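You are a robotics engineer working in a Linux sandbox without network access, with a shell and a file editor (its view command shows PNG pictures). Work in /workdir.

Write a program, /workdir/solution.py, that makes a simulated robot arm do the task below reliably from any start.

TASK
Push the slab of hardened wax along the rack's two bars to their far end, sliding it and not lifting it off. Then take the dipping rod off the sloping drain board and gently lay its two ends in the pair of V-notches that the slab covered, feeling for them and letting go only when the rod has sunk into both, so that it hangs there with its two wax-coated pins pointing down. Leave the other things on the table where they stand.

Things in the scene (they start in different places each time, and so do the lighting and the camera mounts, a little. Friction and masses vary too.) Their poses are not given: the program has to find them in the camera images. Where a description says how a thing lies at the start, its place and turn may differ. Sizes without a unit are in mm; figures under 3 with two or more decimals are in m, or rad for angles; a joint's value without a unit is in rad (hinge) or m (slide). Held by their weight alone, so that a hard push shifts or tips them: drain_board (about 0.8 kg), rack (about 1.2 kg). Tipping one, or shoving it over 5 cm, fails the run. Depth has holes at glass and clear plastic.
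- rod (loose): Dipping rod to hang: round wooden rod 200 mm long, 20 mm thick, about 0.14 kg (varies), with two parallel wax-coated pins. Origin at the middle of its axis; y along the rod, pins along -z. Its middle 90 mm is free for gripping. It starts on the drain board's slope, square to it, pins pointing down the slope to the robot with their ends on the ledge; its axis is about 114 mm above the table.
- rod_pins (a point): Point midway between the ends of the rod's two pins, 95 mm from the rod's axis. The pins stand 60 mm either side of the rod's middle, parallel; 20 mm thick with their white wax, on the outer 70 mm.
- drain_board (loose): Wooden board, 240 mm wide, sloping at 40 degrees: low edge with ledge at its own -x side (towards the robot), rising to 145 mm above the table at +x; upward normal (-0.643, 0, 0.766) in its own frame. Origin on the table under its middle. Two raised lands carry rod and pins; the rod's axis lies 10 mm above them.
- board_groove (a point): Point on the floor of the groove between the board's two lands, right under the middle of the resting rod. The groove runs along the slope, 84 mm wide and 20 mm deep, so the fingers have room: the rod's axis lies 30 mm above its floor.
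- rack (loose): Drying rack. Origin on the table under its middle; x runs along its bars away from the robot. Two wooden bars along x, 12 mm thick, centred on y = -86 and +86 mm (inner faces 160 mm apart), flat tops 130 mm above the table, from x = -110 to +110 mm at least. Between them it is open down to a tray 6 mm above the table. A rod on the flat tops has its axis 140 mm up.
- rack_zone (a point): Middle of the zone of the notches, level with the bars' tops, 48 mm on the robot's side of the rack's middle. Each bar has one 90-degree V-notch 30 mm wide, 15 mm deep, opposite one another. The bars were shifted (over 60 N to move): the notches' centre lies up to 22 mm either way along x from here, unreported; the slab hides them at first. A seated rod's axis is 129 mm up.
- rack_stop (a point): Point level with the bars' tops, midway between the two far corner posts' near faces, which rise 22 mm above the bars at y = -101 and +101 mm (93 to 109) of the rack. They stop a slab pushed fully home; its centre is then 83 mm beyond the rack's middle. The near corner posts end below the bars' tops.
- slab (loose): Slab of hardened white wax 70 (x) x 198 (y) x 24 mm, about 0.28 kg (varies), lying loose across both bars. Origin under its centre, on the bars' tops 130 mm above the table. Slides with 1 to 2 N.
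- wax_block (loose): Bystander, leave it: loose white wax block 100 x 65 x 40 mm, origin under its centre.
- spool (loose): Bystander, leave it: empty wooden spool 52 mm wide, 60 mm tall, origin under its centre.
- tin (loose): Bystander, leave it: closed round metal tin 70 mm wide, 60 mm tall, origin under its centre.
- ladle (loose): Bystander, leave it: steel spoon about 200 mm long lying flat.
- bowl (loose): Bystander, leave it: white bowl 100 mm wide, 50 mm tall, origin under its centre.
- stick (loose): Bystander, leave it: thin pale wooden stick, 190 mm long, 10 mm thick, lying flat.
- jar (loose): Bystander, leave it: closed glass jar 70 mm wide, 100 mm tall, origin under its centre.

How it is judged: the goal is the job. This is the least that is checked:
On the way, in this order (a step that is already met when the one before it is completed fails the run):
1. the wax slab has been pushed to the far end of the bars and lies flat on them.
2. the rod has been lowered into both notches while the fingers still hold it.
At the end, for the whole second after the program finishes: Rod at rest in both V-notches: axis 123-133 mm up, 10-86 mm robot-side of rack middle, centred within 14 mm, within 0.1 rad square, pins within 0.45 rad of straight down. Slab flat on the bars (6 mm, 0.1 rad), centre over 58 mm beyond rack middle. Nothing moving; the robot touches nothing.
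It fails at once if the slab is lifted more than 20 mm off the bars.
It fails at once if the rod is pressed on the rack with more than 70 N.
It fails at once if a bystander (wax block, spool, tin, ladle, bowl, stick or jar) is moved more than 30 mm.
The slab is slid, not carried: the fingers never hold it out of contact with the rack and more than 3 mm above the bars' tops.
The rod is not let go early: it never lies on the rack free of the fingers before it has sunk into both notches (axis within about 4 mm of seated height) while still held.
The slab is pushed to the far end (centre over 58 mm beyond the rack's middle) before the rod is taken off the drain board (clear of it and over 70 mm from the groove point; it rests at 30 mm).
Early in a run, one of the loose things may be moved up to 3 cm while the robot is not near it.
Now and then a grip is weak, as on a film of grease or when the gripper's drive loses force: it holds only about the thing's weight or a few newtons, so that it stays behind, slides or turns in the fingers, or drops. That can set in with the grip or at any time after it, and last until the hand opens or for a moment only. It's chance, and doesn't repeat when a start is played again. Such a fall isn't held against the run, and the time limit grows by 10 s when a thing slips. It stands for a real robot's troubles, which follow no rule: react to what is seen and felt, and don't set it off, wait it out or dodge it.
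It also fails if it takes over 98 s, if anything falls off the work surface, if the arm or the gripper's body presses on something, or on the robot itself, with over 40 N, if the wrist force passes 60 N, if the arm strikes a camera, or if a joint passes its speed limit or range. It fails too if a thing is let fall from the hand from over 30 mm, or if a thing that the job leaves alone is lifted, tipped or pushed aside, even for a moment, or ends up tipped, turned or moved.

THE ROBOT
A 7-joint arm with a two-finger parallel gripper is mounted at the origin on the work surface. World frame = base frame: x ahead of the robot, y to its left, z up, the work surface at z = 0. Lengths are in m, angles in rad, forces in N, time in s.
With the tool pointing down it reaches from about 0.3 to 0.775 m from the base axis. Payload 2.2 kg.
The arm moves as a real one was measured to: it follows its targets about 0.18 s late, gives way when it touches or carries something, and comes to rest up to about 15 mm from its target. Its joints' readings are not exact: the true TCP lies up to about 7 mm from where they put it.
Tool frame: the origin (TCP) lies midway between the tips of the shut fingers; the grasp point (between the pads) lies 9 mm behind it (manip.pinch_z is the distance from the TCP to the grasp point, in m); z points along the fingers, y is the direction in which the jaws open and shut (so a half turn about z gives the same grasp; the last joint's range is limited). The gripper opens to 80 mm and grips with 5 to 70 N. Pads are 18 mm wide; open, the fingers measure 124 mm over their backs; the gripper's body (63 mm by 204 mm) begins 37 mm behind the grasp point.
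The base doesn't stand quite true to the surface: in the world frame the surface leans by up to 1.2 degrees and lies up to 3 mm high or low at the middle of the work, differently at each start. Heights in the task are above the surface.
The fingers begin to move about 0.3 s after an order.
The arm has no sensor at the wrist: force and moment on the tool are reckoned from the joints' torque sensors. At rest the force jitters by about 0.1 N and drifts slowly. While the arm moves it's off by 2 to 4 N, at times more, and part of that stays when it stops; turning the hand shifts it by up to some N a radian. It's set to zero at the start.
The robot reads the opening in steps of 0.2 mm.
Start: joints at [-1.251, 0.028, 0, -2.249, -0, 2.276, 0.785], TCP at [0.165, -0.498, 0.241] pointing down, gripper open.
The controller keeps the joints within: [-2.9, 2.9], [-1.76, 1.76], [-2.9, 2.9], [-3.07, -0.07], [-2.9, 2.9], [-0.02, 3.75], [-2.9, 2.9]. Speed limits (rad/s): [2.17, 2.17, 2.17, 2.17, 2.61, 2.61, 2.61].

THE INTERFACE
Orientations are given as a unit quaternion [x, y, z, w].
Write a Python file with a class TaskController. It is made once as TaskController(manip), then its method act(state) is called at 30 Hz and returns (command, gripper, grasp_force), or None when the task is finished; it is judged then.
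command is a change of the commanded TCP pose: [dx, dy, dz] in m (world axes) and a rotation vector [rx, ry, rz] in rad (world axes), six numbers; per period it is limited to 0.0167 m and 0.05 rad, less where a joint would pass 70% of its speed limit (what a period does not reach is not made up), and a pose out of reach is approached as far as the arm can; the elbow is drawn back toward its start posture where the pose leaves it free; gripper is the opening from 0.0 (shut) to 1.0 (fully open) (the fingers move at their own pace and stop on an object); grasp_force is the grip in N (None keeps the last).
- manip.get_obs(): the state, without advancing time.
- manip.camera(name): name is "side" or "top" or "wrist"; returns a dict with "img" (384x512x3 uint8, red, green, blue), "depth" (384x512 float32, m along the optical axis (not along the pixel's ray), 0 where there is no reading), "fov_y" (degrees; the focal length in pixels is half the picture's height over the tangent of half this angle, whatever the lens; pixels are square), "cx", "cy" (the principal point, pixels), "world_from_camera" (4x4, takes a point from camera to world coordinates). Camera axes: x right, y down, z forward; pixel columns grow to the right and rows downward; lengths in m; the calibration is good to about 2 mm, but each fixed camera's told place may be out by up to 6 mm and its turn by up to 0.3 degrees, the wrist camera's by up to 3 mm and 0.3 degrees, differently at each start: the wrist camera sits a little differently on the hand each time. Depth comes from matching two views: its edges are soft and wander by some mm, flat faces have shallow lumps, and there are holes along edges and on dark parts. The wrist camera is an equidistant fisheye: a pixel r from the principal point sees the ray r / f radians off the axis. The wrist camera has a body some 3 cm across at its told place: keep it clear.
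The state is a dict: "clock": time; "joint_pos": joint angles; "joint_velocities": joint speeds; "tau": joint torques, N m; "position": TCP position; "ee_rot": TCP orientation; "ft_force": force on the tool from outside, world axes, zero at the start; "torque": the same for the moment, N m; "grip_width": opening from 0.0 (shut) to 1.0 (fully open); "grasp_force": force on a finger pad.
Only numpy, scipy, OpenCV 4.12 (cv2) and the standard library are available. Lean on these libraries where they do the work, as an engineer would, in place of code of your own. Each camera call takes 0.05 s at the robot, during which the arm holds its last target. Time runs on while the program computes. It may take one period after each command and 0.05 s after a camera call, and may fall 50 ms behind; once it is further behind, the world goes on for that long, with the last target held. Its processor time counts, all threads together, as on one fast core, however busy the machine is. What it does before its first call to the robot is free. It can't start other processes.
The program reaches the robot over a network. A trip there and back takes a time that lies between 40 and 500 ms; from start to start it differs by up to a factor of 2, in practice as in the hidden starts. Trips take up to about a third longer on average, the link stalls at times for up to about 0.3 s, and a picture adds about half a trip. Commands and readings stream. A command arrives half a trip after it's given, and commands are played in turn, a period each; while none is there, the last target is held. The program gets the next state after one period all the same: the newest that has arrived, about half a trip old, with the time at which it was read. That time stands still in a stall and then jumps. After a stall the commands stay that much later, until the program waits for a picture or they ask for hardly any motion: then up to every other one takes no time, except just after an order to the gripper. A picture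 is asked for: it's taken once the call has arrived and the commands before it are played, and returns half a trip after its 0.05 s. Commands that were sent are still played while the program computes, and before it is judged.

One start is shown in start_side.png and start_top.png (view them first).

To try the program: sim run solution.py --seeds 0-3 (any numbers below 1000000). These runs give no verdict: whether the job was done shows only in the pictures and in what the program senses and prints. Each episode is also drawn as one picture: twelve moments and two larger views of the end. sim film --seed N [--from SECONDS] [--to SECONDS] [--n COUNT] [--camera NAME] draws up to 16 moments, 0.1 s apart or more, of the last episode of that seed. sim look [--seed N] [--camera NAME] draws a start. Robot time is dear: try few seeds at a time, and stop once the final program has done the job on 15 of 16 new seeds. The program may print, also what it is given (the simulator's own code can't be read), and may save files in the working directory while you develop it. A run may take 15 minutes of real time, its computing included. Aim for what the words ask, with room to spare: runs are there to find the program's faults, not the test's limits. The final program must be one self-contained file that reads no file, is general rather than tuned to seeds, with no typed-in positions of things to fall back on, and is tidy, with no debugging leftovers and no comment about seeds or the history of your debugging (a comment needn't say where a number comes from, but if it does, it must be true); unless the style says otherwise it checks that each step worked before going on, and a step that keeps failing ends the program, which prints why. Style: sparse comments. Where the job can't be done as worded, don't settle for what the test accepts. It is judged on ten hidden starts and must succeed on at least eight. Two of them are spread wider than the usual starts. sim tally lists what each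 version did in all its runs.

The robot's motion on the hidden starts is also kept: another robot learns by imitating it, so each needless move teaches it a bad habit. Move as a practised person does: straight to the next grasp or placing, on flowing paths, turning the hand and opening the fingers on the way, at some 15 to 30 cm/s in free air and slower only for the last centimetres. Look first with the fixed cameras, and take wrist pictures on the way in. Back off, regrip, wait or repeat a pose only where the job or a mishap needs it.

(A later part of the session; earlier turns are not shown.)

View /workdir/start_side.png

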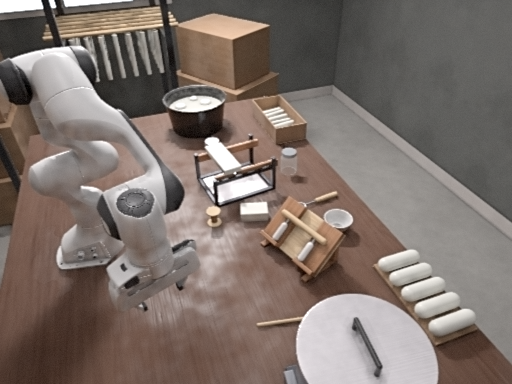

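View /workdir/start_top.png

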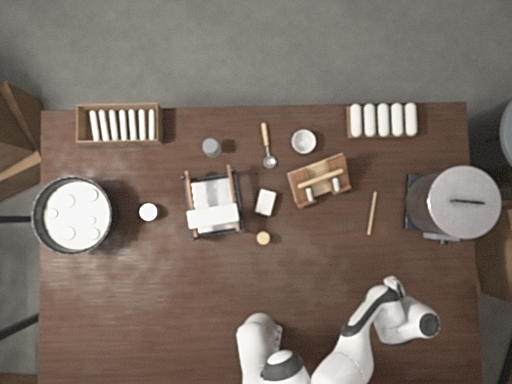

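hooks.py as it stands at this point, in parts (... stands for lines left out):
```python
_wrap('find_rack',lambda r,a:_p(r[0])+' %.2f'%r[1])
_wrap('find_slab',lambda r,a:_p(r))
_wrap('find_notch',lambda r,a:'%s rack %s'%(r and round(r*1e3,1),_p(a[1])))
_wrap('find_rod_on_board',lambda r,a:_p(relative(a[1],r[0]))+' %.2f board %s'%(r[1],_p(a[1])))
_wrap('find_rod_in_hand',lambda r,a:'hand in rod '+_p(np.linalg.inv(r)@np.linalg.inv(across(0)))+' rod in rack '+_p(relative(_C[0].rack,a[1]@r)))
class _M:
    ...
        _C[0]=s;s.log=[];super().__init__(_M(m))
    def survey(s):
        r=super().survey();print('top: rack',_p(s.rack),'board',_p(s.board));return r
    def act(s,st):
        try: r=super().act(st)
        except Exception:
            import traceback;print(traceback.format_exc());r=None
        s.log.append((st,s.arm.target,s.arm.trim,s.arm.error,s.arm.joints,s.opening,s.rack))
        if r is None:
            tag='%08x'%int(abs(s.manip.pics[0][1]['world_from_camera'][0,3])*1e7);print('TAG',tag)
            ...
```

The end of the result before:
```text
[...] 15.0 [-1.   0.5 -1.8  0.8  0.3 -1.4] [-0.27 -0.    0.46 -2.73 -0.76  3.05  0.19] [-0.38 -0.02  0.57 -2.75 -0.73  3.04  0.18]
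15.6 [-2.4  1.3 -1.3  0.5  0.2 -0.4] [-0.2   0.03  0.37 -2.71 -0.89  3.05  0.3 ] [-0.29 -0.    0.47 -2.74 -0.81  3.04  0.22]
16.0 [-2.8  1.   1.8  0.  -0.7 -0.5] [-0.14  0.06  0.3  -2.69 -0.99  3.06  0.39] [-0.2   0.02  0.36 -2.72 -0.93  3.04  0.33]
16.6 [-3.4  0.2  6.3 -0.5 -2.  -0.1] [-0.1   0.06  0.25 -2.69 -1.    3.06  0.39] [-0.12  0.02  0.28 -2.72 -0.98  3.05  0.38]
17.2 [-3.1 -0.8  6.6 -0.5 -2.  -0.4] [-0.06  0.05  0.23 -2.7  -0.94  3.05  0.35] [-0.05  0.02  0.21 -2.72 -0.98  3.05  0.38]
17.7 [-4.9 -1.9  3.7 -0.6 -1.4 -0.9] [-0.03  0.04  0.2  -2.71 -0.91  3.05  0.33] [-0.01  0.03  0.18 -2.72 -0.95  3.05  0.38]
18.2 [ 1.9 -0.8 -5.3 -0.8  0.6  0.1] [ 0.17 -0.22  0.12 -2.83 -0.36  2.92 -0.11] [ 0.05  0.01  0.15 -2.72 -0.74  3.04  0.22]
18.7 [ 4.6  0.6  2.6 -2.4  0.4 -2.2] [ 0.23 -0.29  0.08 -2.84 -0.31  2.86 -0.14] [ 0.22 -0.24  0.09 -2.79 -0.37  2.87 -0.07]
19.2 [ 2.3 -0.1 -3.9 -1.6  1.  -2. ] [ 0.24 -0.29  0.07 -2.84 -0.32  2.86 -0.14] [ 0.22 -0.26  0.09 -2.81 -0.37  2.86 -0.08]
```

```bash
cd /workdir; cat > t2.py <<'E'
from t1 import *
from t1 import _p
from g import scat
log,pics=pickle.load(open('data/r1.pkl','rb'));ims=[]
for n,c,st,k in (pics[-4],pics[-2],pics[-1]):
    v=View(c,1,k['mount_error'],2);rack,_=register(RACK,k['rack'],v);l=local(rack,v.points);m=abs(l[:,1])<.075
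    ims.append(scat(l[m,0],l[m,2],np.clip(v.colours[m][:,::-1]*1.5+40,0,255),((-150,0),(0,270)),4))
    hand=c['world_from_camera']@k['mount']
    rod=hand@pics[-3][3]['held'] if c is not pics[-1][1] else register(ROD,rack@shift(-.065,0,.129),v,None,(.008,.005,.003,.003,.003))[0]
    print(_p(relative(rack,rod)))
    hsv=cv2.cvtColor(v.colours[None],cv2.COLOR_RGB2HSV)[0]
    for nm,S in(('pin',PINS),('shaft',SHAFT)):
        d=cKDTree(S[:,:3]).query(local(rod,v.points),distance_upper_bound=.003)[0]<1;print(nm,d.sum(),np.percentile(hsv[d],[10,50,90],axis=0).T.ravel() if d.any() else '')
cv2.imwrite('a.png',cv2.dilate(np.hstack(ims),np.ones((2,2))))
E
python3 t2.py
```

View /workdir/a.png

```text
[-60.4 -23.7 236.8] [ 0.077 -0.013  0.412]
pin 518 [ 17.   24.   36.    7.   12.   24.   98.  110.5 158.3]
shaft 4860 [ 15.  15.  16.  70.  83.  97.  93. 169. 214.]
[-62.6  -0.5 130.7] [-0.003 -0.002  0.324]
pin 522 [ 16.1  21.   30.    8.   13.   22.   92.  110.  159. ]
shaft 4968 [ 15.  15.  16.  70.  83.  97.  95. 170. 220.]
[-63.9   0.4 128.9] [0.    0.001 0.014]
pin 80 [ 15.   17.   24.1  15.   21.5  33.2  75.   83.  107.1]
shaft 2086 [ 14.   15.   16.   72.   83.   95.  111.  173.5 218. ]
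```

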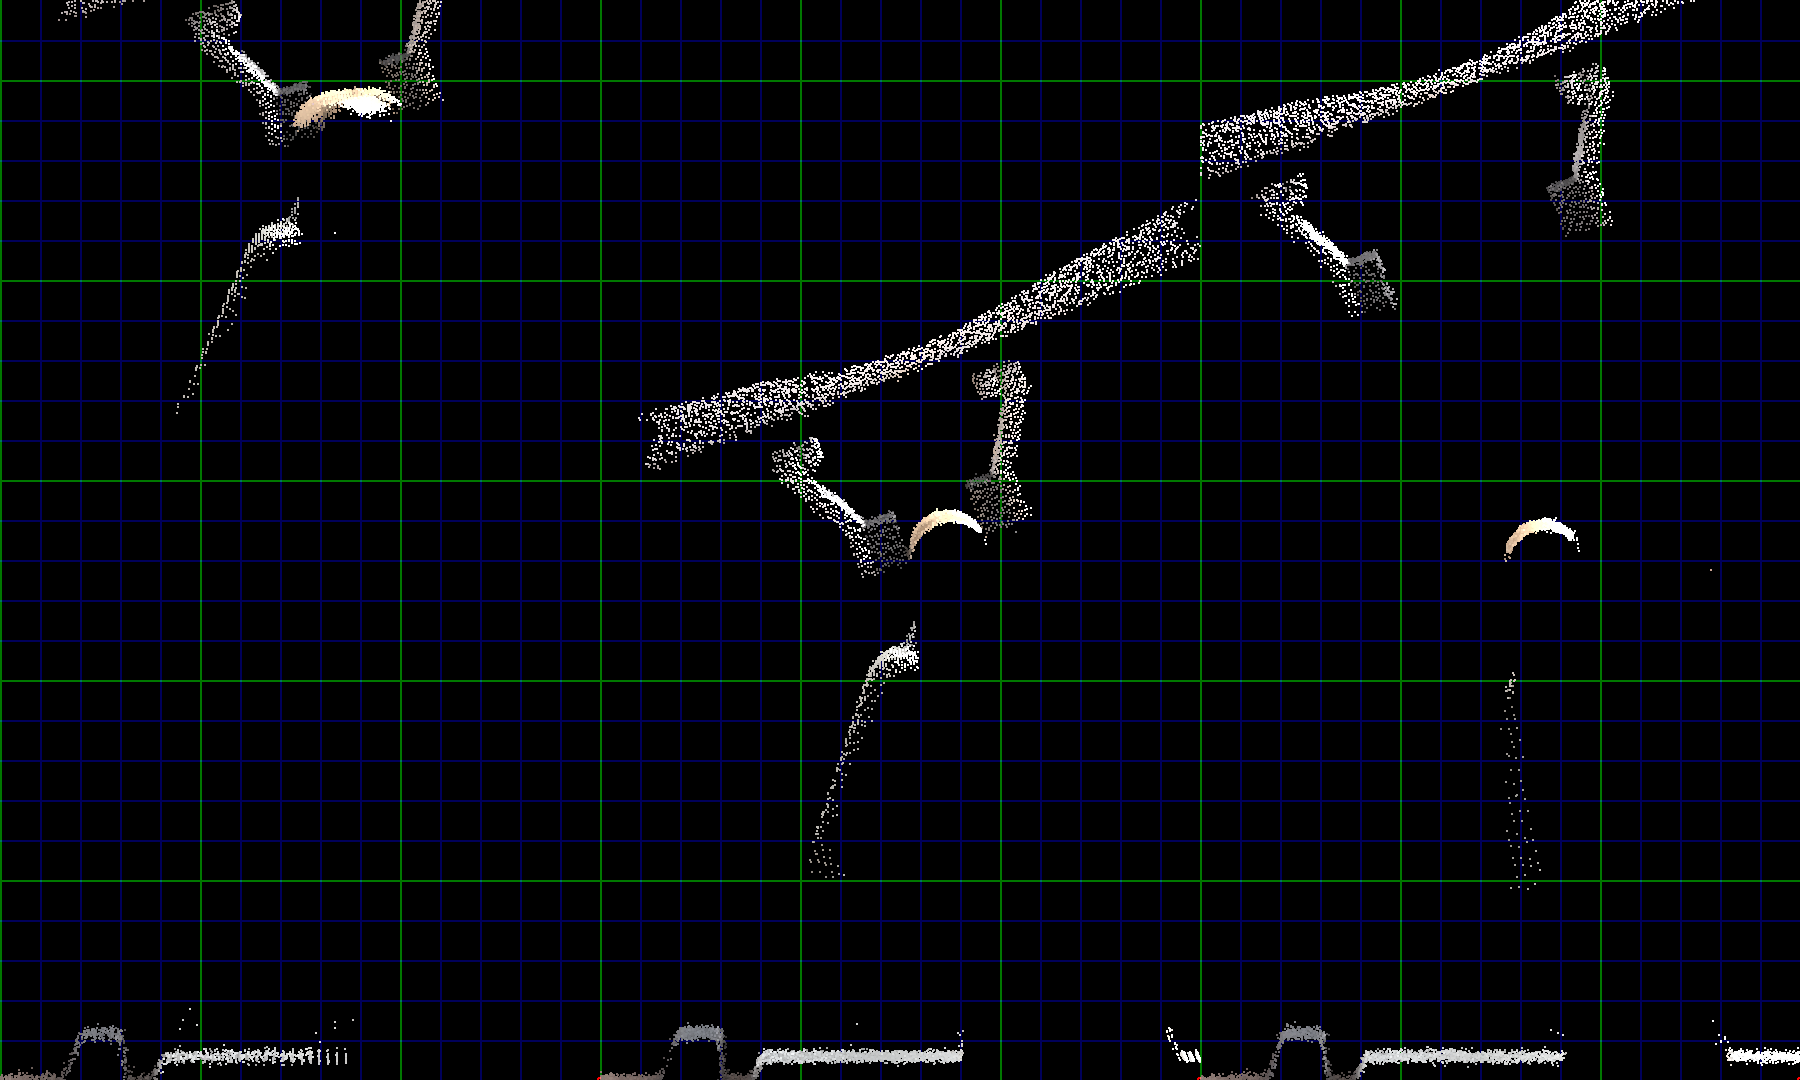

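```bash
cd /workdir; python3 - <<'E'
from ed import ed
s=open('solution.py').read()
a=s.index('def find_rod_on_board');b=s.index('# The arm\n')
s=s[:a]+'''def find_rod_on_board(view, board):
    """The rod's pose if it rests in its place on the board, else None."""
    rest = board @ ROD_ON_BOARD
    proud = view.within(rest, (-0.02, 0.004), (-0.15, 0.15), (-0.088, 0.04))
    rod = slide_to_fit(ROD, rest, view, proud, 1, 0.035)
    rod, share = register(ROD, rod, view, world(rest, proud), (0.008, 0.005, 0.003, 0.003))
    return rod if share > 0.8 else None


def fit_rod(view, guess, keep):
    """The rod's pose near a guess, from the chosen points, and the share of its shaft seen."""
    wood = view.points[keep & view.wooden]
    rod, share = register(SHAFT, guess, view, wood, (0.02, 0.012, 0.007, 0.004, 0.003))
    eye = local(rod, view.camera[:3, 3])
    wax = crop(local(rod, view.points[keep & view.waxen]), (-0.1, 0.1), (-0.1, 0.1))
    radius = np.hypot(wax[:, 0], wax[:, 2])
    wax = wax[(radius > 0.025) & (radius < PIN_LENGTH)]
    x, y, z = thinned(wax, 200).T
    turns = np.arange(-np.pi, np.pi, 0.06)[:, None, None]
    slides = np.arange(-0.03, 0.031, 0.003)[:, None]
    along, aside = -x * np.sin(turns) - z * np.cos(turns), x * np.cos(turns) - z * np.sin(turns)
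    short = np.minimum(along - 0.035, 0)
    gaps = abs(np.sqrt(short**2 + aside**2 + (abs(y - slides) - PIN_Y)**2) - ROD_R)
    votes = np.where(gaps < 0.012, np.maximum(1 - gaps / 0.004, -0.5), 0).sum(2)
    if votes.max() < 12:
        # Pins that cannot be seen are behind the shaft.
        return rod @ turn("y", np.arctan2(eye[0], eye[2])), share
    i, j = np.unravel_index(votes.argmax(), votes.shape)
    rod = rod @ shift(y=slides[j, 0]) @ turn("y", turns[i, 0, 0])
    points = np.vstack([thinned(wood[near_to(SHAFT, rod, wood, 0.005)], 800), world(rod, wax[:0]),
                        view.points[keep & view.waxen]])
    return register(ROD, rod, view, points, (0.005, 0.003, 0.003))[0], share


def find_rod_in_hand(view, hand, held):
    """The rod's pose in the hand, allowing for its having slid or turned since `held`."""
    x, y, z = local(hand, view.points).T
    keep = (x > 0.014) & (z > -0.045) & (view.waxen | (abs(y) < 0.009))
    rod, share = fit_rod(view, hand @ held, keep)
    if share < 0.1:
        raise Mishap("the rod is not seen in the hand")
    return relative(hand, rod)


def find_fallen_rod(view, hand, table, fixtures):
    """The pose of the rod wherever it lies, or None: the wooden thing that fits it best."""
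    points = local(table, view.points)
    keep = (points[:, 2] > 0.011) & (points[:, 2] < 0.22) & (local(hand, view.points)[:, 2] > 0.005)
    keep &= np.hypot(points[:, 0], points[:, 1]) < 0.9
    keep[keep] = ~near_to(fixtures, np.eye(4), view.points[keep], 0.004)
    wood = view.points[keep & view.wooden]
    wood = wood[np.unique(np.rint(wood / 0.004), axis=0, return_index=True)[1]]
    tree = cKDTree(wood)
    count, labels = connected_components(tree.sparse_distance_matrix(tree, 0.009), directed=False)
    best, best_share = None, 0.6
    for lump in (wood[labels == label] for label in range(count)):
        if len(lump) < 60:
            continue
        axis, centre = cv2.fitLine(lump, cv2.DIST_L1, 0, 1e-4, 1e-3).reshape(2, 3).astype(float)
        ends = np.percentile((lump - centre) @ axis, [1, 99])
        if not 0.12 < ends[1] - ends[0] < 0.26:
            continue
        guess = shift(*(centre + ends.mean() * axis - [0, 0, 0.8 * ROD_R]))
        guess[:3, :3] = Rotation.align_vectors([axis], [[0, 1, 0]])[0].as_matrix()
        rod, share = fit_rod(view, guess, keep)
        share *= near_to(SHAFT, rod, lump, 0.002).mean()**0.5
        if share > best_share:
            best, best_share = rod, share
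    return best


# Grasps

def wrist_angle(pose):
    """About where the last joint stands with the hand pointing down in this pose."""
    angle = np.pi / 4 + np.arctan2(pose[1, 3], pose[0, 3]) - np.arctan2(pose[1, 0], pose[0, 0])
    return (angle + np.pi) % (2 * np.pi) - np.pi


def clearance(hand, obstacles):
    """How much further the half-open hand could advance along its fingers."""
    x, y, z = local(hand, obstacles).T
    front = np.select(
        [(abs(x) < 0.013) & (abs(y) < GRASP_OPENING / 2 + 0.015),
         (abs(x) < 0.015) & (abs(y) < GRASP_OPENING / 2 + 0.03),
         (abs(x) < 0.037) & (abs(y) < 0.107),
         (x > 0) & (x < 0.098) & (abs(y - 0.01) < 0.023),
         np.hypot(x, y) < 0.06, np.hypot(x, y) < 0.15],
        [0, -0.018, -0.046, -0.072, -0.11, -0.15], -1)
    return (z - front).min()


def grasp_on_board(rod, board):
    """Lean the fingers towards the pins as far as the groove allows, to spare the wrist later."""
    aside = relative(board, rod)[1, 3]
    return (rod @ shift(y=np.clip(aside, -0.005, 0.005) - aside)
            @ across(np.pi / 2 - SLOPE + GRASP_TILT) @ shift(0, 0.0005, GRASP_DEPTH))


def grasp_among(rod, obstacles):
    """The best free grasp of a fallen rod: from above, near its middle, close to the pins' line."""
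    best, best_cost = None, np.inf
    for flip, angle, aside in grid([0, np.pi], np.arange(-1.7, 2.4, 0.1), [0, -0.025, 0.025]):
        turned = rod @ turn("z", flip)
        hand = turned @ shift(y=aside) @ across(angle) @ shift(z=GRASP_DEPTH)
        if hand[2, 2] > -0.75 or abs(wrist_angle(hand)) > 2.7:
            continue
        cost = (abs(angle - 0.3) + 2 * np.arccos(-hand[2, 2]) + 20 * abs(aside)
                + 3 * (angle < -0.6) + 0.2 * abs(wrist_angle(hand) + np.pi / 4))
        if cost < best_cost:
            room = clearance(hand, obstacles)
            cost += 400 * max(0.002 - room, 0)
            if room > -0.003 and cost < best_cost:
                best, best_cost = (turned, hand @ shift(z=min(room - 0.001, 0))), cost
    if best is None:
        raise Failure("the rod has fallen where the hand cannot get at it")
    return best


'''+s[b:]
a=s.index('class Arm:')
s=s[:a]+'''class Arm:
    """Follows a sum of overlapping smooth strokes, making up for the joints' lag and friction."""

    LEVER = np.array([1, 1, 1, 0.15, 0.15, 0.15])
    MAX_TRIM = np.array([0.02] * 3 + [0.1] * 3)

    def __init__(self, state):
        self.clock = None
        self.sense(state)
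        self.origin = self.goal = self.target = self.sent = self.pose
        self.posture = self.joints = np.array(state["joint_pos"])
        self.strokes = []
        self.trail = deque([self.pose] * 11, 11)
        self.slack = np.zeros(7)
        self.trim, self.error, self.lead = np.zeros((3, 6))
        self.free = True

    def sense(self, state):
        self.fresh, self.clock = state["clock"] != self.clock, state["clock"]
        self.pose = shift(*state["position"])
        self.pose[:3, :3] = Rotation.from_quat(state["ee_rot"]).as_matrix()

    def head_for(self, goal, speed=0.2, least=0.45, bow=np.zeros(3)):
        step = step_between(self.goal, goal)
        angle = np.linalg.norm(step[3:])
        if angle > 0.5 and abs(wrist_angle(self.goal) - wrist_angle(goal)) > np.pi:
            swing = np.diff([np.arctan2(p[1, 3], p[0, 3]) - wrist_angle(p) for p in (self.goal, goal)])
            if swing[0] * step[5] < 0:
                step[3:] *= 1 - 2 * np.pi / angle
        duration = max(least, np.linalg.norm(step[:3]) / speed, np.linalg.norm(step[3:]) / 0.9)
        self.strokes.append(Stroke(step, np.r_[bow, 0, 0, 0], duration))
        self.goal = goal

    def hold(self, pose):
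        self.origin = self.goal = pose
        self.strokes = []

    def time_left(self):
        return max((s.duration - s.time for s in self.strokes), default=0.0)

    def planned(self, ahead):
        pose = self.origin
        for stroke in self.strokes:
            pose = moved(pose, stroke.done(ahead))
        return pose

    def lag(self, periods=1):
        for _ in range(periods):
            last = self.trail[-1]
            self.trail.append(moved(last, 0.28 * step_between(last, self.target)))

    def advance(self):
        """Move the target on by a period, or by less where the joints could not keep up."""
        ahead = self.planned(DT)
        step = step_between(self.target, ahead)
        rates = abs(predict_joints(self.joints, ahead, self.posture) - self.joints) / DT
        haste = max(1.0, (rates / JOINT_SPEED).max() / 0.45, np.linalg.norm(step[:3]) / 0.013,
                    np.linalg.norm(step[3:]) / 0.046)
        for stroke in self.strokes:
            stroke.time += DT / min(haste, 5)
        self.target = self.planned(0.0)
        while self.strokes and self.strokes[0].time >= self.strokes[0].duration:
            self.origin = moved(self.origin, self.strokes.pop(0).step)

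    def anticipate(self):
        change = predict_joints(self.joints, self.target, self.posture) - self.joints
        self.joints = self.joints + change
        if self.free:
            self.slack = np.clip(self.slack + 1.5 * change, -JOINT_SLACK, JOINT_SLACK)
        lead = kinematics(self.joints)[1] @ (self.slack + EXTRA_LAG * change / DT)
        self.lead += 0.6 * (lead - self.lead)

    def retrim(self):
        """Integrate the error across the path; the error along it may be mere delay."""
        self.lag()
        errors = np.array([step_between(self.pose, past) for past in self.trail])[:-3] * self.LEVER
        error = errors[np.linalg.norm(errors, axis=1).argmin()]
        velocity = (errors[-1] - errors[0]) / (len(errors) * DT)
        error = error - velocity * (velocity @ error) / (velocity @ velocity + 0.02**2)
        self.error = error / self.LEVER
        if self.free and self.fresh:
            gain = 0.06 / (1 + velocity @ velocity / 0.1**2)
            self.trim = np.clip(self.trim + gain * np.clip(error, -0.006, 0.006) / self.LEVER,
                                -self.MAX_TRIM, self.MAX_TRIM)

    def command(self):
        self.advance()
        self.anticipate()
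        self.retrim()
        step = step_between(self.sent, moved(self.target, self.trim + self.lead))
        step /= max(1.0, np.linalg.norm(step[:3]) / 0.0165, np.linalg.norm(step[3:]) / 0.0495)
        self.sent = moved(self.sent, step)
        return step

    def at_ease_along(self, poses):
        """Whether a path through the poses keeps clear of joint limits and the wrist singularity."""
        joints, start = self.joints, self.target
        for end in poses:
            step = step_between(start, end)
            for share in np.linspace(0, 1, 11)[1:]:
                joints = predict_joints(joints, moved(start, share * step), self.posture, 4)
                margin = np.minimum(joints - JOINT_MIN, JOINT_MAX - joints).min()
                if margin < 0.15 or np.linalg.svd(kinematics(joints)[1])[1][-1] < 0.075:
                    return False
            start = end
        return True


# The job

class TaskController:
    def __init__(self, manip):
        self.manip = manip
        self.state = manip.get_obs()
        self.arm = Arm(self.state)
        self.wrenches = deque(maxlen=20)
        self.opening = MAX_OPENING
        self.table = self.rack = self.board = self.notch = self.held = None
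        self.mount = self.mount_error = None
        self.guarded = False
        self.job = self.run()

    def act(self, state):
        self.state = state
        self.arm.sense(state)
        self.wrenches.append(np.r_[state["ft_force"], state["torque"]])
        try:
            if self.guarded and (trouble := self.trouble()):
                self.job.throw(Mishap(trouble))
            else:
                next(self.job)
        except StopIteration:
            return None
        except Failure as failure:
            print(f"Giving up: {failure}.")
            return None
        return self.arm.command(), self.opening / MAX_OPENING, GRIP_FORCE

    def run(self):
        self.survey()
        yield from self.persist(self.push_slab)
        yield from self.persist(self.move_rod)
        print("Done: the slab is at the far end and the rod hangs in both notches.")

    def persist(self, step):
        for attempt in range(ATTEMPTS):
            try:
                self.guarded = True
                return (yield from step(attempt > 0))
            except Mishap as mishap:
                reason = str(mishap)
            print(f"At {self.state['clock']:.1f} s: {reason}.")
            self.wrenches = deque([self.wrenches[-1]], self.wrenches.maxlen)
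            self.arm.hold(self.arm.target)
            self.arm.free = True
            if self.width() < ROD_R:
                self.held = None
        raise Failure(f"after {ATTEMPTS} tries, {reason}")

    # Sensing and waiting

    def width(self):
        return self.state["grip_width"] * MAX_OPENING

    def wrench(self, periods=4):
        return np.mean(list(self.wrenches)[-periods:], 0)

    def trouble(self):
        if self.held is not None and self.width() < ROD_R:
            return "the rod slipped out of the fingers"
        if np.linalg.norm((self.wrench(2) - self.wrenches[0])[:3]) > 22:
            return "the hand ran into something"
        return None

    def look(self):
        """A wrist picture and the hand's pose when it was taken."""
        shot = self.manip.camera("wrist")
        self.arm.lag(5)
        return View(shot, True, self.mount_error, 2), shot["world_from_camera"] @ self.mount

    def wait(self, seconds, until=lambda: False):
        for _ in range(round(seconds / DT)):
            if until():
                return True
            yield
        return False

    def follow(self, left=0.0):
        """Run the planned strokes until only `left` seconds of them remain."""
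        while self.arm.time_left() > left:
            yield

    def offset(self):
        """Where the hand is from its goal, in the goal's axes."""
        return local(self.arm.goal, self.arm.pose[:3, 3])

    def rise_to(self, height):
        climb = height - local(self.table, self.arm.goal[:3, 3])[2]
        if climb > 0.02:
            self.arm.head_for(shift(z=climb) @ self.arm.goal, 0.16)
            yield from self.follow(0.42)

    def survey(self):
        top = View(self.manip.camera("top"))
        self.table = find_table(top)
        heights = HeightMap(top, self.table)
        yaws = np.arange(-1.0, 1.01, 0.08)
        zone, rack_misfit = heights.match(rack_relief(), heights.spots(0.145, 0.165), yaws)
        self.board, board_misfit = heights.match(board_relief(), heights.spots(0.11, 0.135), yaws)
        if max(rack_misfit, board_misfit) > 0.55:
            raise Failure("the rack and the drain board are not both in sight")
        self.rack = zone @ shift(-ZONE_X)
        wrist = View(self.manip.camera("wrist"), True)
        self.mount = relative(wrist.camera, self.arm.pose)
        self.mount_error = wrist_offset(wrist, self.arm.pose, self.width())

    # The slab

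    def behind_slab(self, centre, gap, height):
        return self.rack @ shift(centre - SLAB_HALF - PAD_FRONT - gap, 0, height) @ HAND_DOWN

    def push_slab(self, again):
        arm = self.arm
        if again:
            arm.head_for(arm.pose @ shift(-0.015, 0, -0.01))
            yield from self.follow(0.2)
            yield from self.rise_to(TRAVEL_Z)
        above = self.behind_slab(0.02 if again else ZONE_X, 0.015, TRAVEL_Z)
        middle = (arm.goal[:3, 3] + above[:3, 3]) / 2 * [1, 1, 0]
        arm.head_for(above, 0.22, bow=middle * max(0.37 / np.linalg.norm(middle) - 1, 0))
        yield from self.follow(0.12)
        view, _ = self.look()
        self.rack, share = register(RACK, self.rack, view) if again else find_rack(view, self.rack)
        slab = find_slab(view, self.rack)
        if slab is None or share < 0.08:
            raise Mishap("the slab is not seen lying on the rack's bars")

        centre, gap = slab[0, 3], 0.015 + 0.06 * abs(heading(slab))
        arm.head_for(self.behind_slab(centre, gap, TRAVEL_Z), 0.1, 0.25)
        yield from self.follow(0.3)
        arm.head_for(self.behind_slab(centre, gap, PUSH_Z), 0.13)
        yield from self.follow(0.2)
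        arm.head_for(self.behind_slab(SLAB_HOME, 0.003, PUSH_Z), 0.09)
        yield from self.follow()
        yield from self.wait(0.6, lambda: self.offset()[0] > -0.008)

        arm.head_for(self.behind_slab(SLAB_HOME, 0.07, TRAVEL_Z), 0.17)
        yield from self.follow(0.05)
        view, _ = self.look()
        self.rack, _ = register(RACK, self.rack, view)
        slab, self.notch = find_slab(view, self.rack), find_notch(view, self.rack)
        if slab is None or slab[0, 3] < SLAB_HOME - 0.014 or abs(heading(slab)) > 0.07:
            raise Mishap("the slab does not lie flat at the far end")
        if self.notch is None:
            raise Mishap("the notches are not seen")

    # The rod

    def move_rod(self, again):
        if self.held is None:
            rod, grasp = yield from self.seek_rod(again)
            yield from self.take_rod(rod, grasp)
        yield from self.carry_rod()
        yield from self.seat_rod()
        yield from self.release_rod()

    def fixtures(self):
        return np.vstack([placed(self.board, BOARD), placed(self.rack, LOADED_RACK)])

    def lookouts(self, again):
        """Poses to look for the rod from, the likeliest first."""
        here = self.arm.pose
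        hover = self.board @ shift(z=REST_Z) @ across(GRASP_TILT) @ shift(z=-HOVER)
        places = [here, self.board @ shift(-0.1), self.rack @ shift(-0.05), self.board @ shift(0.1)]
        high = [shift(*place[:2, 3], 0.3) @ across(0.0) for place in places]
        by_board = np.linalg.norm(local(self.board, here[:3, 3])[:2]) < 0.04
        return [hover] + high[1:] if by_board or not again else high

    def spot_rod(self, again, seen):
        """Look for the rod and choose a grasp; `seen` gathers the points of what is around it."""
        view, hand = self.look()
        guess = self.board if again else match_nearby(view, board_relief(), self.board)
        board, share = register(BOARD, guess, view)
        if share > 0.25:
            self.board = board
            rod = find_rod_on_board(view, board)
            if rod is not None:
                return rod, grasp_on_board(rod, board)
        rack, share = register(RACK, self.rack, view)
        if share > 0.2:
            self.rack = rack
        fixtures = self.fixtures()
        rod = find_fallen_rod(view, hand, self.table, fixtures)
        if rod is None:
            return None
        around = view.points[local(hand, view.points)[:, 2] > 0.01]
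        seen.append(around[~near_to(ROD, rod, around, 0.006)])
        far = [p[np.linalg.norm(p - rod[:3, 3], axis=1) > 0.07] for p in seen[:-1]]
        obstacles = np.vstack([seen[-1], *far, fixtures[::3, :3]])
        obstacles = obstacles[np.linalg.norm(obstacles - rod[:3, 3], axis=1) < 0.22]
        return grasp_among(rod, thinned(obstacles, 15000))

    def seek_rod(self, again):
        arm = self.arm
        self.opening = GRASP_OPENING
        lookouts, seen = self.lookouts(again), []
        yield from self.rise_to(0.19)
        for lookout in lookouts:
            arm.head_for(lookout, least=0.8, bow=[0, 0, 0.015])
            yield from self.follow(0.0 if again else 0.1)
            found = self.spot_rod(again, seen)
            if found is None:
                continue
            hover = found[1] @ shift(z=-HOVER)
            if np.linalg.norm(step_between(arm.goal, hover) * arm.LEVER) > 0.07:
                climb = max(TRAVEL_Z - local(self.table, hover[:3, 3])[2], 0)
                arm.head_for(hover @ shift(z=-climb))
                yield from self.follow(0.3)
                arm.head_for(hover)
                yield from self.follow()
                found = self.spot_rod(True, seen)
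            if found is not None:
                return found
            yield from self.rise_to(TRAVEL_Z)
        raise Failure("the rod is nowhere to be seen")

    def take_rod(self, rod, grasp):
        arm = self.arm
        arm.head_for(grasp @ shift(z=local(grasp, arm.goal[:3, 3])[2]), 0.1, 0.25)
        yield from self.follow(0.28)
        arm.head_for(grasp @ shift(z=-0.022), 0.12)
        yield from self.follow(0.15)
        yield from self.wait(1.5, lambda: abs(arm.error[:3] @ grasp[:3, 1]) < 0.004)
        arm.head_for(grasp, 0.04)
        yield from self.follow()
        yield from self.wait(1.2, lambda: (abs(self.offset()) < [0.004, 0.002, 0.003]).all())
        self.opening = 0.0
        yield from self.wait(1.0, lambda: self.width() < GRASP_OPENING - 0.002)
        arm.free = False
        yield from self.wait(0.6, lambda: self.state["grasp_force"] > GRIP_FORCE / 2)
        if abs(self.width() - 2 * ROD_R) > 0.005 or self.state["grasp_force"] < GRIP_FORCE / 2:
            self.opening = GRASP_OPENING
            yield from self.wait(1.5, lambda: self.width() > GRASP_OPENING - 0.004)
            raise Mishap("the fingers have no firm hold of the rod")
        held = relative(arm.pose, rod)
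        self.held = shift(y=-held[1, 3]) @ held

    def pin_angle(self):
        """The hand's tilt at which the held rod's pins would be plumb."""
        return np.arctan2(self.held[2, 0], -self.held[2, 2])

    def over_notch(self, height, tilt):
        rod = self.rack @ shift(self.notch, 0, height) @ turn("y", self.pin_angle() - tilt)
        return rod @ np.linalg.inv(self.held)

    def placing_tilt(self):
        """Bring the pins as near plumb as the wrist does with ease; their weight does the rest."""
        tilt = np.clip(self.pin_angle(), -0.15, 0.62)
        while tilt > SAFE_TILT + 0.01 and not self.arm.at_ease_along(
                [self.arm.goal, self.over_notch(ENTRY_Z, tilt), self.over_notch(SEAT_Z, tilt)]):
            tilt = max(tilt - 0.08, SAFE_TILT)
            yield
        return tilt

    def sight_rod_and_rack(self):
        """Measure both afresh and give the rod's pose in the rack's frame."""
        view, hand = self.look()
        self.held = find_rod_in_hand(view, hand, self.held)
        self.rack, share = register(RACK, self.rack, view, reaches=(0.012, 0.007, 0.004, 0.003))
        if share < 0.1:
            raise Mishap("the rack is not where it was")
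        return relative(self.rack, hand @ self.held)

    def carry_rod(self):
        arm = self.arm
        self.arm.free = True
        climb = CARRY_Z - local(self.table, arm.goal[:3, 3])[2]
        arm.head_for(shift(z=climb) @ arm.goal, 0.16)
        tilt = yield from self.placing_tilt()
        yield from self.follow(0.42)
        arm.head_for(self.over_notch(ENTRY_Z, tilt), bow=[0, 0, 0.012])
        yield from self.follow(0.1)
        self.sight_rod_and_rack()
        tilt = np.clip(self.pin_angle(), -0.15, tilt)
        arm.head_for(self.over_notch(ENTRY_Z, tilt), 0.1, 0.25)
        yield from self.follow(0.25)
        arm.head_for(self.over_notch(0.152, tilt), 0.11)
        yield from self.follow(0.05)
        self.sight_rod_and_rack()
        tilt = np.clip(self.pin_angle(), -0.15, tilt)
        arm.head_for(self.over_notch(0.136, tilt), 0.035)
        yield from self.follow(0.07)

    def end_loads(self, rest):
        """The force of each bar on the rod, as rows of (along the bar, up)."""
        force, torque = (self.wrench() - rest).reshape(2, 3)
        torque = torque - np.cross(FLANGE_TO_TIPS * self.arm.pose[:3, 2], force)
        force, torque = force @ self.rack[:3, :3], torque @ self.rack[:3, :3]
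        couple = np.array([-torque[2], torque[0]]) / BAR_Y
        return (force[[0, 2]] + [couple, -couple]) / 2

    def seat_rod(self):
        """Lower each end until its notch bears it, giving way to the notch's sloping sides."""
        arm = self.arm
        start, rest = arm.goal, self.wrench(8)
        ends, borne = np.zeros((2, 2)), 0
        for _ in self.wait(3.0):
            height = relative(self.rack, arm.pose @ self.held)[2, 3]
            loads = self.end_loads(rest)
            if arm.free and height > SEAT_Z + 0.006 and loads[:, 1].sum() < 4:
                rest, loads = self.wrench(8), 0 * loads
            else:
                arm.free = False
            aside, up = loads.T
            borne = borne + 1 if (up > 1.2).all() and (abs(aside) < 0.8 + up / 2).all() else 0
            if borne >= 4 or height < SEAT_Z - 0.005:
                break
            if arm.fresh:
                ends += np.clip((loads - [0, END_LOAD]) * [0.002, 0.0035], -0.012, 0.012) * DT
            (x, z), (twist, roll) = ends.mean(0), (ends[0] - ends[1]) / (2 * BAR_Y)
            step = np.array([[x, 0, z], [roll, 0, -twist]]) @ self.rack[:3, :3].T
            arm.hold(moved(start, step.ravel()))
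            yield
        if not self.seated(self.sight_rod_and_rack()):
            raise Mishap("the rod has not sunk into both notches")

    def seated(self, rod):
        ends = world(rod, np.array([[0, BAR_Y, 0], [0, -BAR_Y, 0]])) - [self.notch, 0, SEAT_Z]
        return abs(rod[1, 3]) < 0.011 and (abs(ends[:, [0, 2]]) < [0.006, 0.003]).all()

    def release_rod(self):
        arm = self.arm
        self.held, self.opening = None, 0.06
        yield from self.wait(0.15)
        pressed = step_between(arm.goal, arm.pose)
        arm.head_for(moved(arm.goal, 0.7 * pressed), least=0.25)
        if not (yield from self.wait(2.0, lambda: self.width() > 0.026)):
            raise Failure("the fingers do not open")
        arm.free = True
        arm.head_for(arm.goal @ shift(z=-0.07), 0.11)
        yield from self.follow()
        yield from self.wait(0.5, lambda: self.offset()[2] < 0.015)
        view, hand = self.look()
        self.rack, _ = register(RACK, self.rack, view)
        keep = ((local(hand, view.points)[:, 2] > 0.005)
                & (abs(abs(local(self.rack, view.points)[:, 1]) - BAR_Y) > 0.008))
        rod, share = fit_rod(view, self.rack @ shift(self.notch, 0, SEAT_Z), keep)
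        rod = relative(self.rack, rod)
        if share < 0.4 or not self.seated(rod):
            raise Mishap("the rod does not hang in the notches")
'''
open('solution.py','w').write(s)
ed(('from scipy.spatial import','from scipy.sparse.csgraph import connected_components\nfrom scipy.spatial import'),
('''PUSH_Z, TRAVEL_Z, CARRY_Z = 0.138, 0.225, 0.265''','''PUSH_Z, TRAVEL_Z, CARRY_Z, ENTRY_Z, HOVER = 0.138, 0.225, 0.265, 0.245, 0.08
SAFE_TILT, END_LOAD = 0.3, 3.2'''),
('PAD_FRONT, PAD_TOP = 0.0083, -0.0178','PAD_FRONT, PAD_TOP, FLANGE_TO_TIPS = 0.0083, -0.0178, 0.1122'),
('shift(z=0.2192)','shift(z=0.107 + FLANGE_TO_TIPS)'),
(" world(rod, wax[:0]),",""),
('''        self.colours = shot["img"][rows, cols]
''','''        hue, saturation, value = cv2.cvtColor(shot["img"], cv2.COLOR_RGB2HSV)[rows, cols].T
        self.wooden = (saturation > 35) & (hue < 30)
        self.waxen = (saturation < 50) & (value > 50)
'''),
('''def find_table''','''def near_to(shape, pose, points, reach):
    tree = cKDTree(shape[:, :3], balanced_tree=False, compact_nodes=False)
    return np.isfinite(tree.query(local(pose, points), distance_upper_bound=reach)[0])


def find_table'''),
('''0.004))])

''','''0.004))])
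LOADED_RACK = np.vstack([RACK, mirrored(
    box((-0.158, 0.158), (0.080, 0.092), (0.100, BAR_TOP), 0.003),
    box((-0.118, 0.118), (0.093, 0.105), (0.104, 0.116), 0.003),
    box((SLAB_HOME - SLAB_HALF, SLAB_HOME + SLAB_HALF), (0, 0.099), (BAR_TOP, SLAB_TOP), 0.003))])

'''),
('''0.018, 0])
''','''0.018, 0])
EXTRA_LAG = np.array([0, 0.085, 0, 0.065, 0, 0.07, 0.03])
JOINT_SLACK = np.array([0.002, 0.003, 0.002, 0.006, 0.014, 0.010, 0.019])
'''),
('target, posture):','target, posture, periods=1):'),('change += vt[6] *','change += periods * vt[6] *'),
("One period of the robot's","A step of the robot's"))
ed(("s.opening,s.rack))","s.opening,s.rack,s.arm.sent))"),
("_p(relative(a[1],r[0]))+' %.2f board %s'%(r[1],_p(a[1]))","_p(None if r is None else relative(a[1],r))+' board '+_p(a[1])"),
("class _M:","_wrap('find_fallen_rod',lambda r,a:_p(r))\n_wrap('grasp_among',lambda r,a:_p(r[1]))\nclass _M:"),
("    def act(s,st):","""    def seated(s,rod):
        r=super().seated(rod);print('%5.2f seated'%s.state['clock'],r,_p(rod),'loads',s._l.ravel().round(1));return r
    def end_loads(s,rest):
        s._l=super().end_loads(rest);return s._l
    def placing_tilt(s):
        r=yield from super().placing_tilt();print('      tilt %.2f'%r);return r
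    def act(s,st):"""),f='hooks.py')
E
./go.sh 0-3
```

```text
seed 0: ran (17.3 s)
  peaks : {'wrist_N': 9.61, 'joint_speed': 0.47}
    top: rack [ 478.  -198.1    0.6] [0.04  0.013 0.   ] board [490.   90.    4.2] [-0.44   0.011  0.006]
     1.81 find_rack (84ms) [ 475.  -206.4    4.6] [ 0.092 -0.005 -0.008] 0.27
     1.81 find_slab (7ms) [-44.6  -0.8 130. ] [-0.024  0.     0.   ]
     4.78 find_slab (8ms) [ 73.4   0.1 130. ] [0.004 0.    0.   ]
     4.78 find_notch (3ms) -33.0 rack [ 475.9 -205.7    4.5] [ 0.094 -0.004 -0.002]
     6.33 find_rod_on_board (52ms) [  0.1   2.7 113.8] [-0.002  0.002  0.876] board [491.1  81.1   5.9] [-0.431  0.001 -0.01 ]
          tilt 0.38
    11.27 find_rod_in_hand (67ms) hand in rod [ 5.4 -1.  -6. ] [-0.006  0.002 -0.692] rod in rack [-33.4  20.1 245.9] [-0.045  0.005  0.37 ]
    12.28 find_rod_in_hand (75ms) hand in rod [ 5.4 -1.  -5.9] [-0.005 -0.001 -0.691] rod in rack [-44.8   2.  156.9] [0.003 0.003 0.322]
    14.42 find_rod_in_hand (83ms) hand in rod [ 5.6 -0.9 -6. ] [-0.003  0.002 -0.693] rod in rack [-32.1   0.4 127.7] [-0.001  0.004  0.298]
    14.42 seated True [-31.1   0.3 128.1] [-0.     0.004  0.296] loads [-2.8  5.3 -1.7  2.3]
    15.81 seated True [-31.4   6.  128.2] [ 0.002 -0.001 -1.774] loads [-2.8  5.3 -1.7  2.3]
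    Done: the slab is at the far end and the rod hangs in both notches.
seed 1: ran (39.92 s)
  peaks : {'wrist_N': 6.95, 'joint_speed': 0.48}
    top: rack [477.9 138.1   0. ] [-0.04   0.004  0.018] board [ 449.9 -170.    -0.8] [0.44  0.012 0.014]
     3.23 find_rack (78ms) [488.6 124.3   5.8] [-0.035 -0.011  0.001] 0.26
     3.23 find_slab (12ms) [-48.7  -0.1 130. ] [-0.001  0.     0.   ]
     6.19 find_slab (12ms) [ 78.1  -0.1 130. ] [-0.003  0.     0.   ]
     6.19 find_notch (3ms) -64.0 rack [489.4 124.3   4.2] [-0.034 -0.009  0.   ]
     8.88 find_rod_on_board (43ms) [  0.1   2.1 113.9] [0.001 0.    0.872] board [ 463.5 -192.     5.2] [ 0.434 -0.016  0.017]
          tilt 0.30
    12.74 find_rod_in_hand (79ms) hand in rod [ 5.3 -5.4 -6.1] [ 0.001  0.    -0.689] rod in rack [-60.4 -13.9 243. ] [0.028 0.002 0.426]
    13.70 find_rod_in_hand (71ms) hand in rod [ 5.5 -5.4 -6. ] [ 0.004  0.    -0.691] rod in rack [-73.5   1.  157.5] [-0.012  0.     0.398]
    17.29 find_rod_in_hand (79ms) hand in rod [ 5.4 -5.4 -6.2] [ 0.012  0.01  -0.688] rod in rack [-64.1  -0.3 129.1] [ 0.006 -0.004  0.369]
    17.29 seated True [-63.4  -0.9 129.5] [ 0.007 -0.006  0.365] loads [-2.9  2.8 -1.9  3. ]
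    18.68 seated False [-63.5  27.7 128.9] [-0.002  0.    -1.367] loads [-2.9  2.8 -1.9  3. ]
    At 18.7 s: the rod does not hang in the notches.
    19.71 find_rod_on_board (7ms) None board [ 468.3 -189.1    9. ] [ 0.433 -0.013  0.006]
    19.71 find_fallen_rod (195ms) [427.4 124.2 134.4] [-0.041 -0.011 -0.042]
    19.71 grasp_among (79ms) [427.6 124.1 127.4] [-1.611  0.042  3.131]
    20.49 find_fallen_rod (157ms) [425.9 127.1 134.3] [-0.032 -0.009  0.049]
    20.49 grasp_among (101ms) [426.2 127.  127.3] [-1.602  0.051  3.133]
          tilt 0.10
    23.02 find_rod_in_hand (28ms) hand in rod [ 1.4 -1.3 -7.8] [-0.003  0.002 -0.143] rod in rack [-56.3   3.2 262.9] [0.001 0.019 0.05 ]
    23.98 find_rod_in_hand (51ms) hand in rod [  7.7 -31.3  -1.7] [ 0.003  0.006 -1.327] rod in rack [-66.7  28.8 154.9] [ 0.001 -0.009  1.234]
    28.00 find_rod_in_hand (67ms) hand in rod [ -7.8 -61.4  -1.6] [-0.011 -0.001  1.399] rod in rack [-68.1  29.8 127.4] [ 0.045 -0.009 -1.512]
    28.00 seated False [-67.8  38.2 127.7] [ 0.021 -0.01  -1.515] loads [-2.1  0.5 -0.1  3.7]
    At 28.0 s: the rod has not sunk into both notches.
          tilt -0.15
    29.12 find_rod_in_hand (19ms) hand in rod [  1.4 -61.5  -7.9] [-0.002  0.005 -0.142] rod in rack [-79.5  14.4 257.4] [ 0.008 -0.046  0.19 ]
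    30.08 find_rod_in_hand (27ms) hand in rod [  1.4 -61.4  -7.9] [-0.001  0.011 -0.141] rod in rack [-65.9  -4.8 154.3] [-0.003 -0.015  0.301]
    33.08 find_rod_in_hand (31ms) hand in rod [  1.3 -61.3  -7.9] [ 0.002  0.036 -0.138] rod in rack [-64.8   0.4 127. ] [ 0.035 -0.018  0.28 ]
    33.08 seated False [-67.1   2.4 127.1] [ 0.058 -0.019  0.279] loads [-2.2  2.9 -0.7  4.1]
    At 33.1 s: the rod has not sunk into both notches.
          tilt 0.14
    34.13 find_rod_in_hand (28ms) hand in rod [  1.4 -61.5  -7.9] [-0.002  0.006 -0.142] rod in rack [-55.4   7.  267.1] [0.029 0.015 0.112]
    35.10 find_rod_in_hand (32ms) hand in rod [  1.4 -61.5  -7.9] [-0.002  0.007 -0.142] rod in rack [-71.3  -1.6 152.5] [ 0.002 -0.016  0.017]
    37.06 find_rod_in_hand (31ms) hand in rod [  1.5 -61.4  -8. ] [ 0.     0.018 -0.141] rod in rack [-64.2  -0.8 127.9] [-0.001 -0.012 -0.013]
    37.06 seated True [-64.1  -1.2 128. ] [-0.003 -0.014 -0.014] loads [ 0.6  2.7 -0.1  2.1]
    At 38.4 s: the rod does not hang in the notches.
    Giving up: after 4 tries, the rod does not hang in the notches.
seed 2: ran (36.78 s)
  peaks : {'wrist_N': 15.38, 'joint_speed': 0.49}
    top: rack [ 477.1 -279.5    0.7] [-0.2    0.015 -0.004] board [560.  210.    7.9] [ 0.2    0.012 -0.009]
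     1.68 find_rack (75ms) [ 463.9 -285.3   -2.1] [-0.179 -0.008 -0.004] 0.32
     1.68 find_slab (8ms) [-47.7   0.6 130. ] [0.016 0.    0.   ]
     4.74 find_slab (7ms) [ 74.7   0.1 130. ] [0.004 0.    0.   ]
     4.74 find_notch (0ms) -27.5 rack [ 466.4 -285.2   -2.1] [-0.179 -0.007 -0.01 ]
     7.41 find_rod_on_board (47ms) [ -0.1   0.9 114. ] [-0.001  0.     0.868] board [563.1 198.    4.2] [ 0.167 -0.002 -0.025]
          tilt 0.38
    13.38 find_rod_in_hand (71ms) hand in rod [ 7.2 -0.5 -7.8] [-0.006  0.003 -0.704] rod in rack [-34.9  12.5 245.4] [ 0.007 -0.001  0.353]
    14.38 find_rod_in_hand (79ms) hand in rod [ 7.1 -0.6 -7.9] [-0.007  0.006 -0.705] rod in rack [-36.6  -1.1 158.6] [ 0.006 -0.009  0.344]
    16.58 find_rod_in_hand (82ms) hand in rod [-10.7 -27.7  -2.5] [ 0.009 -0.012  1.372] rod in rack [-26.3  26.5 130. ] [ 0.002 -0.004 -1.769]
    16.58 seated False [-27.3  26.  130. ] [ 0.001 -0.004 -1.769] loads [-1.3  2.5 -0.3  1.6]
    At 16.6 s: the rod has not sunk into both notches.
          tilt -0.15
    18.12 find_rod_in_hand (72ms) hand in rod [ 7.1 -0.5 -8. ] [-0.007  0.005 -0.703] rod in rack [-40.   -8.  263.1] [0.017 0.002 0.716]
    19.22 find_rod_in_hand (81ms) hand in rod [-10.5 -27.7   2.5] [-0.001 -0.007  1.838] rod in rack [-24.3  28.7 154.6] [-0.009 -0.007 -1.683]
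    22.32 find_rod_in_hand (75ms) hand in rod [ 7.1 -0.7 -7.9] [-0.004  0.009 -0.707] rod in rack [-28.  -26.8 131.2] [0.01  0.001 0.853]
    22.32 seated False [-24.1 -22.1 131.7] [0.047 0.    0.853] loads [-0.2  3.4 -0.   2. ]
    At 22.3 s: the rod has not sunk into both notches.
          tilt 0.38
    23.75 find_rod_in_hand (71ms) hand in rod [ 7.2 -0.6 -7.8] [-0.006  0.004 -0.702] rod in rack [-14.3 -18.1 263.6] [0.01  0.013 0.444]
    24.75 find_rod_in_hand (75ms) hand in rod [ 7.1 -0.6 -7.9] [-0.007  0.01  -0.707] rod in rack [-36.1  -1.6 157.1] [0.003 0.005 0.34 ]
    28.11 find_rod_in_hand (70ms) hand in rod [ 7.  -0.9 -8.1] [-0.028 -0.015 -0.692] rod in rack [-18.7  -1.9 128.5] [0.077 0.001 0.296]
    28.11 seated False [-22.3   0.8 128.9] [0.063 0.001 0.296] loads [-1.6  2.8 -0.5  2.6]
    At 28.1 s: the rod has not sunk into both notches.
          tilt 0.30
    29.35 find_rod_in_hand (79ms) hand in rod [ 7.1 -0.6 -8. ] [-0.01   0.006 -0.705] rod in rack [-28.5   5.  254.8] [0.02  0.005 0.382]
    30.39 find_rod_in_hand (75ms) hand in rod [ 7.2 -0.6 -7.8] [-0.008  0.003 -0.706] rod in rack [-34.4  -3.4 145.3] [-0.006 -0.001  0.435]
    33.48 find_rod_in_hand (67ms) hand in rod [ 7.3 -0.7 -7.9] [-0.017  0.    -0.7  ] rod in rack [-22.9  -0.6 128.9] [0.009 0.002 0.372]
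    33.48 seated True [-23.4   0.2 129.1] [-0.005  0.     0.372] loads [-0.5  1.4  1.1  1.6]
    35.14 seated True [-27.1   6.8 129.2] [ 0.002 -0.    -1.782] loads [-0.5  1.4  1.1  1.6]
    Done: the slab is at the far end and the rod hangs in both notches.
seed 3: ran (22.21 s)
  peaks : {'wrist_N': 4.25, 'joint_speed': 0.47}
    top: rack [557.5 214.3  -0.7] [-0.12   0.005 -0.02 ] board [ 619.9 -190.    -0.4] [ 0.28  -0.003 -0.02 ]
     3.72 find_rack (67ms) [574.8 210.8   4. ] [-0.136  0.007 -0.036] 0.22
     3.72 find_slab (4ms) [-48.3   1.2 130. ] [0.034 0.    0.   ]
     6.68 find_slab (12ms) [ 79.8  -0.3 130. ] [-0.008  0.     0.   ]
     6.68 find_notch (3ms) -57.5 rack [575.  209.3   2.2] [-0.136  0.004 -0.037]
     9.41 find_rod_on_board (36ms) [ -0.1  -1.1 113.9] [-0.     0.     0.868] board [ 628.3 -198.2    1.2] [ 0.23  -0.025 -0.023]
          tilt 0.62
    15.28 find_rod_in_hand (75ms) hand in rod [ 5.2 -2.3 -6.8] [ 0.001 -0.003 -0.611] rod in rack [-59.9 -20.3 246.2] [-0.001 -0.012  0.035]
    16.27 find_rod_in_hand (71ms) hand in rod [ 5.2 -2.2 -6.8] [ 0.001 -0.001 -0.611] rod in rack [-68.5  -3.9 159.9] [-0.004 -0.006  0.019]
    19.30 find_rod_in_hand (71ms) hand in rod [  7.7  -1.2 -10.3] [ 0.001  0.005 -0.61 ] rod in rack [-58.    0.8 128.4] [-0.002  0.001 -0.017]
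    19.30 seated True [-57.8   0.5 128.8] [ 0.006  0.002 -0.019] loads [-0.8  2.  -0.1  1.6]
    20.71 seated True [-56.8   1.7 128.9] [-0.007  0.003 -0.02 ] loads [-0.8  2.  -0.1  1.6]
    Done: the slab is at the far end and the rod hangs in both notches.
seed 0 drawn, picture: /workdir/pics/film_20_0.png
seed 1 drawn, picture: /workdir/pics/film_20_1.png
seed 2 drawn, picture: /workdir/pics/film_20_2.png
seed 3 drawn, picture: /workdir/pics/film_20_3.png
4 run
```

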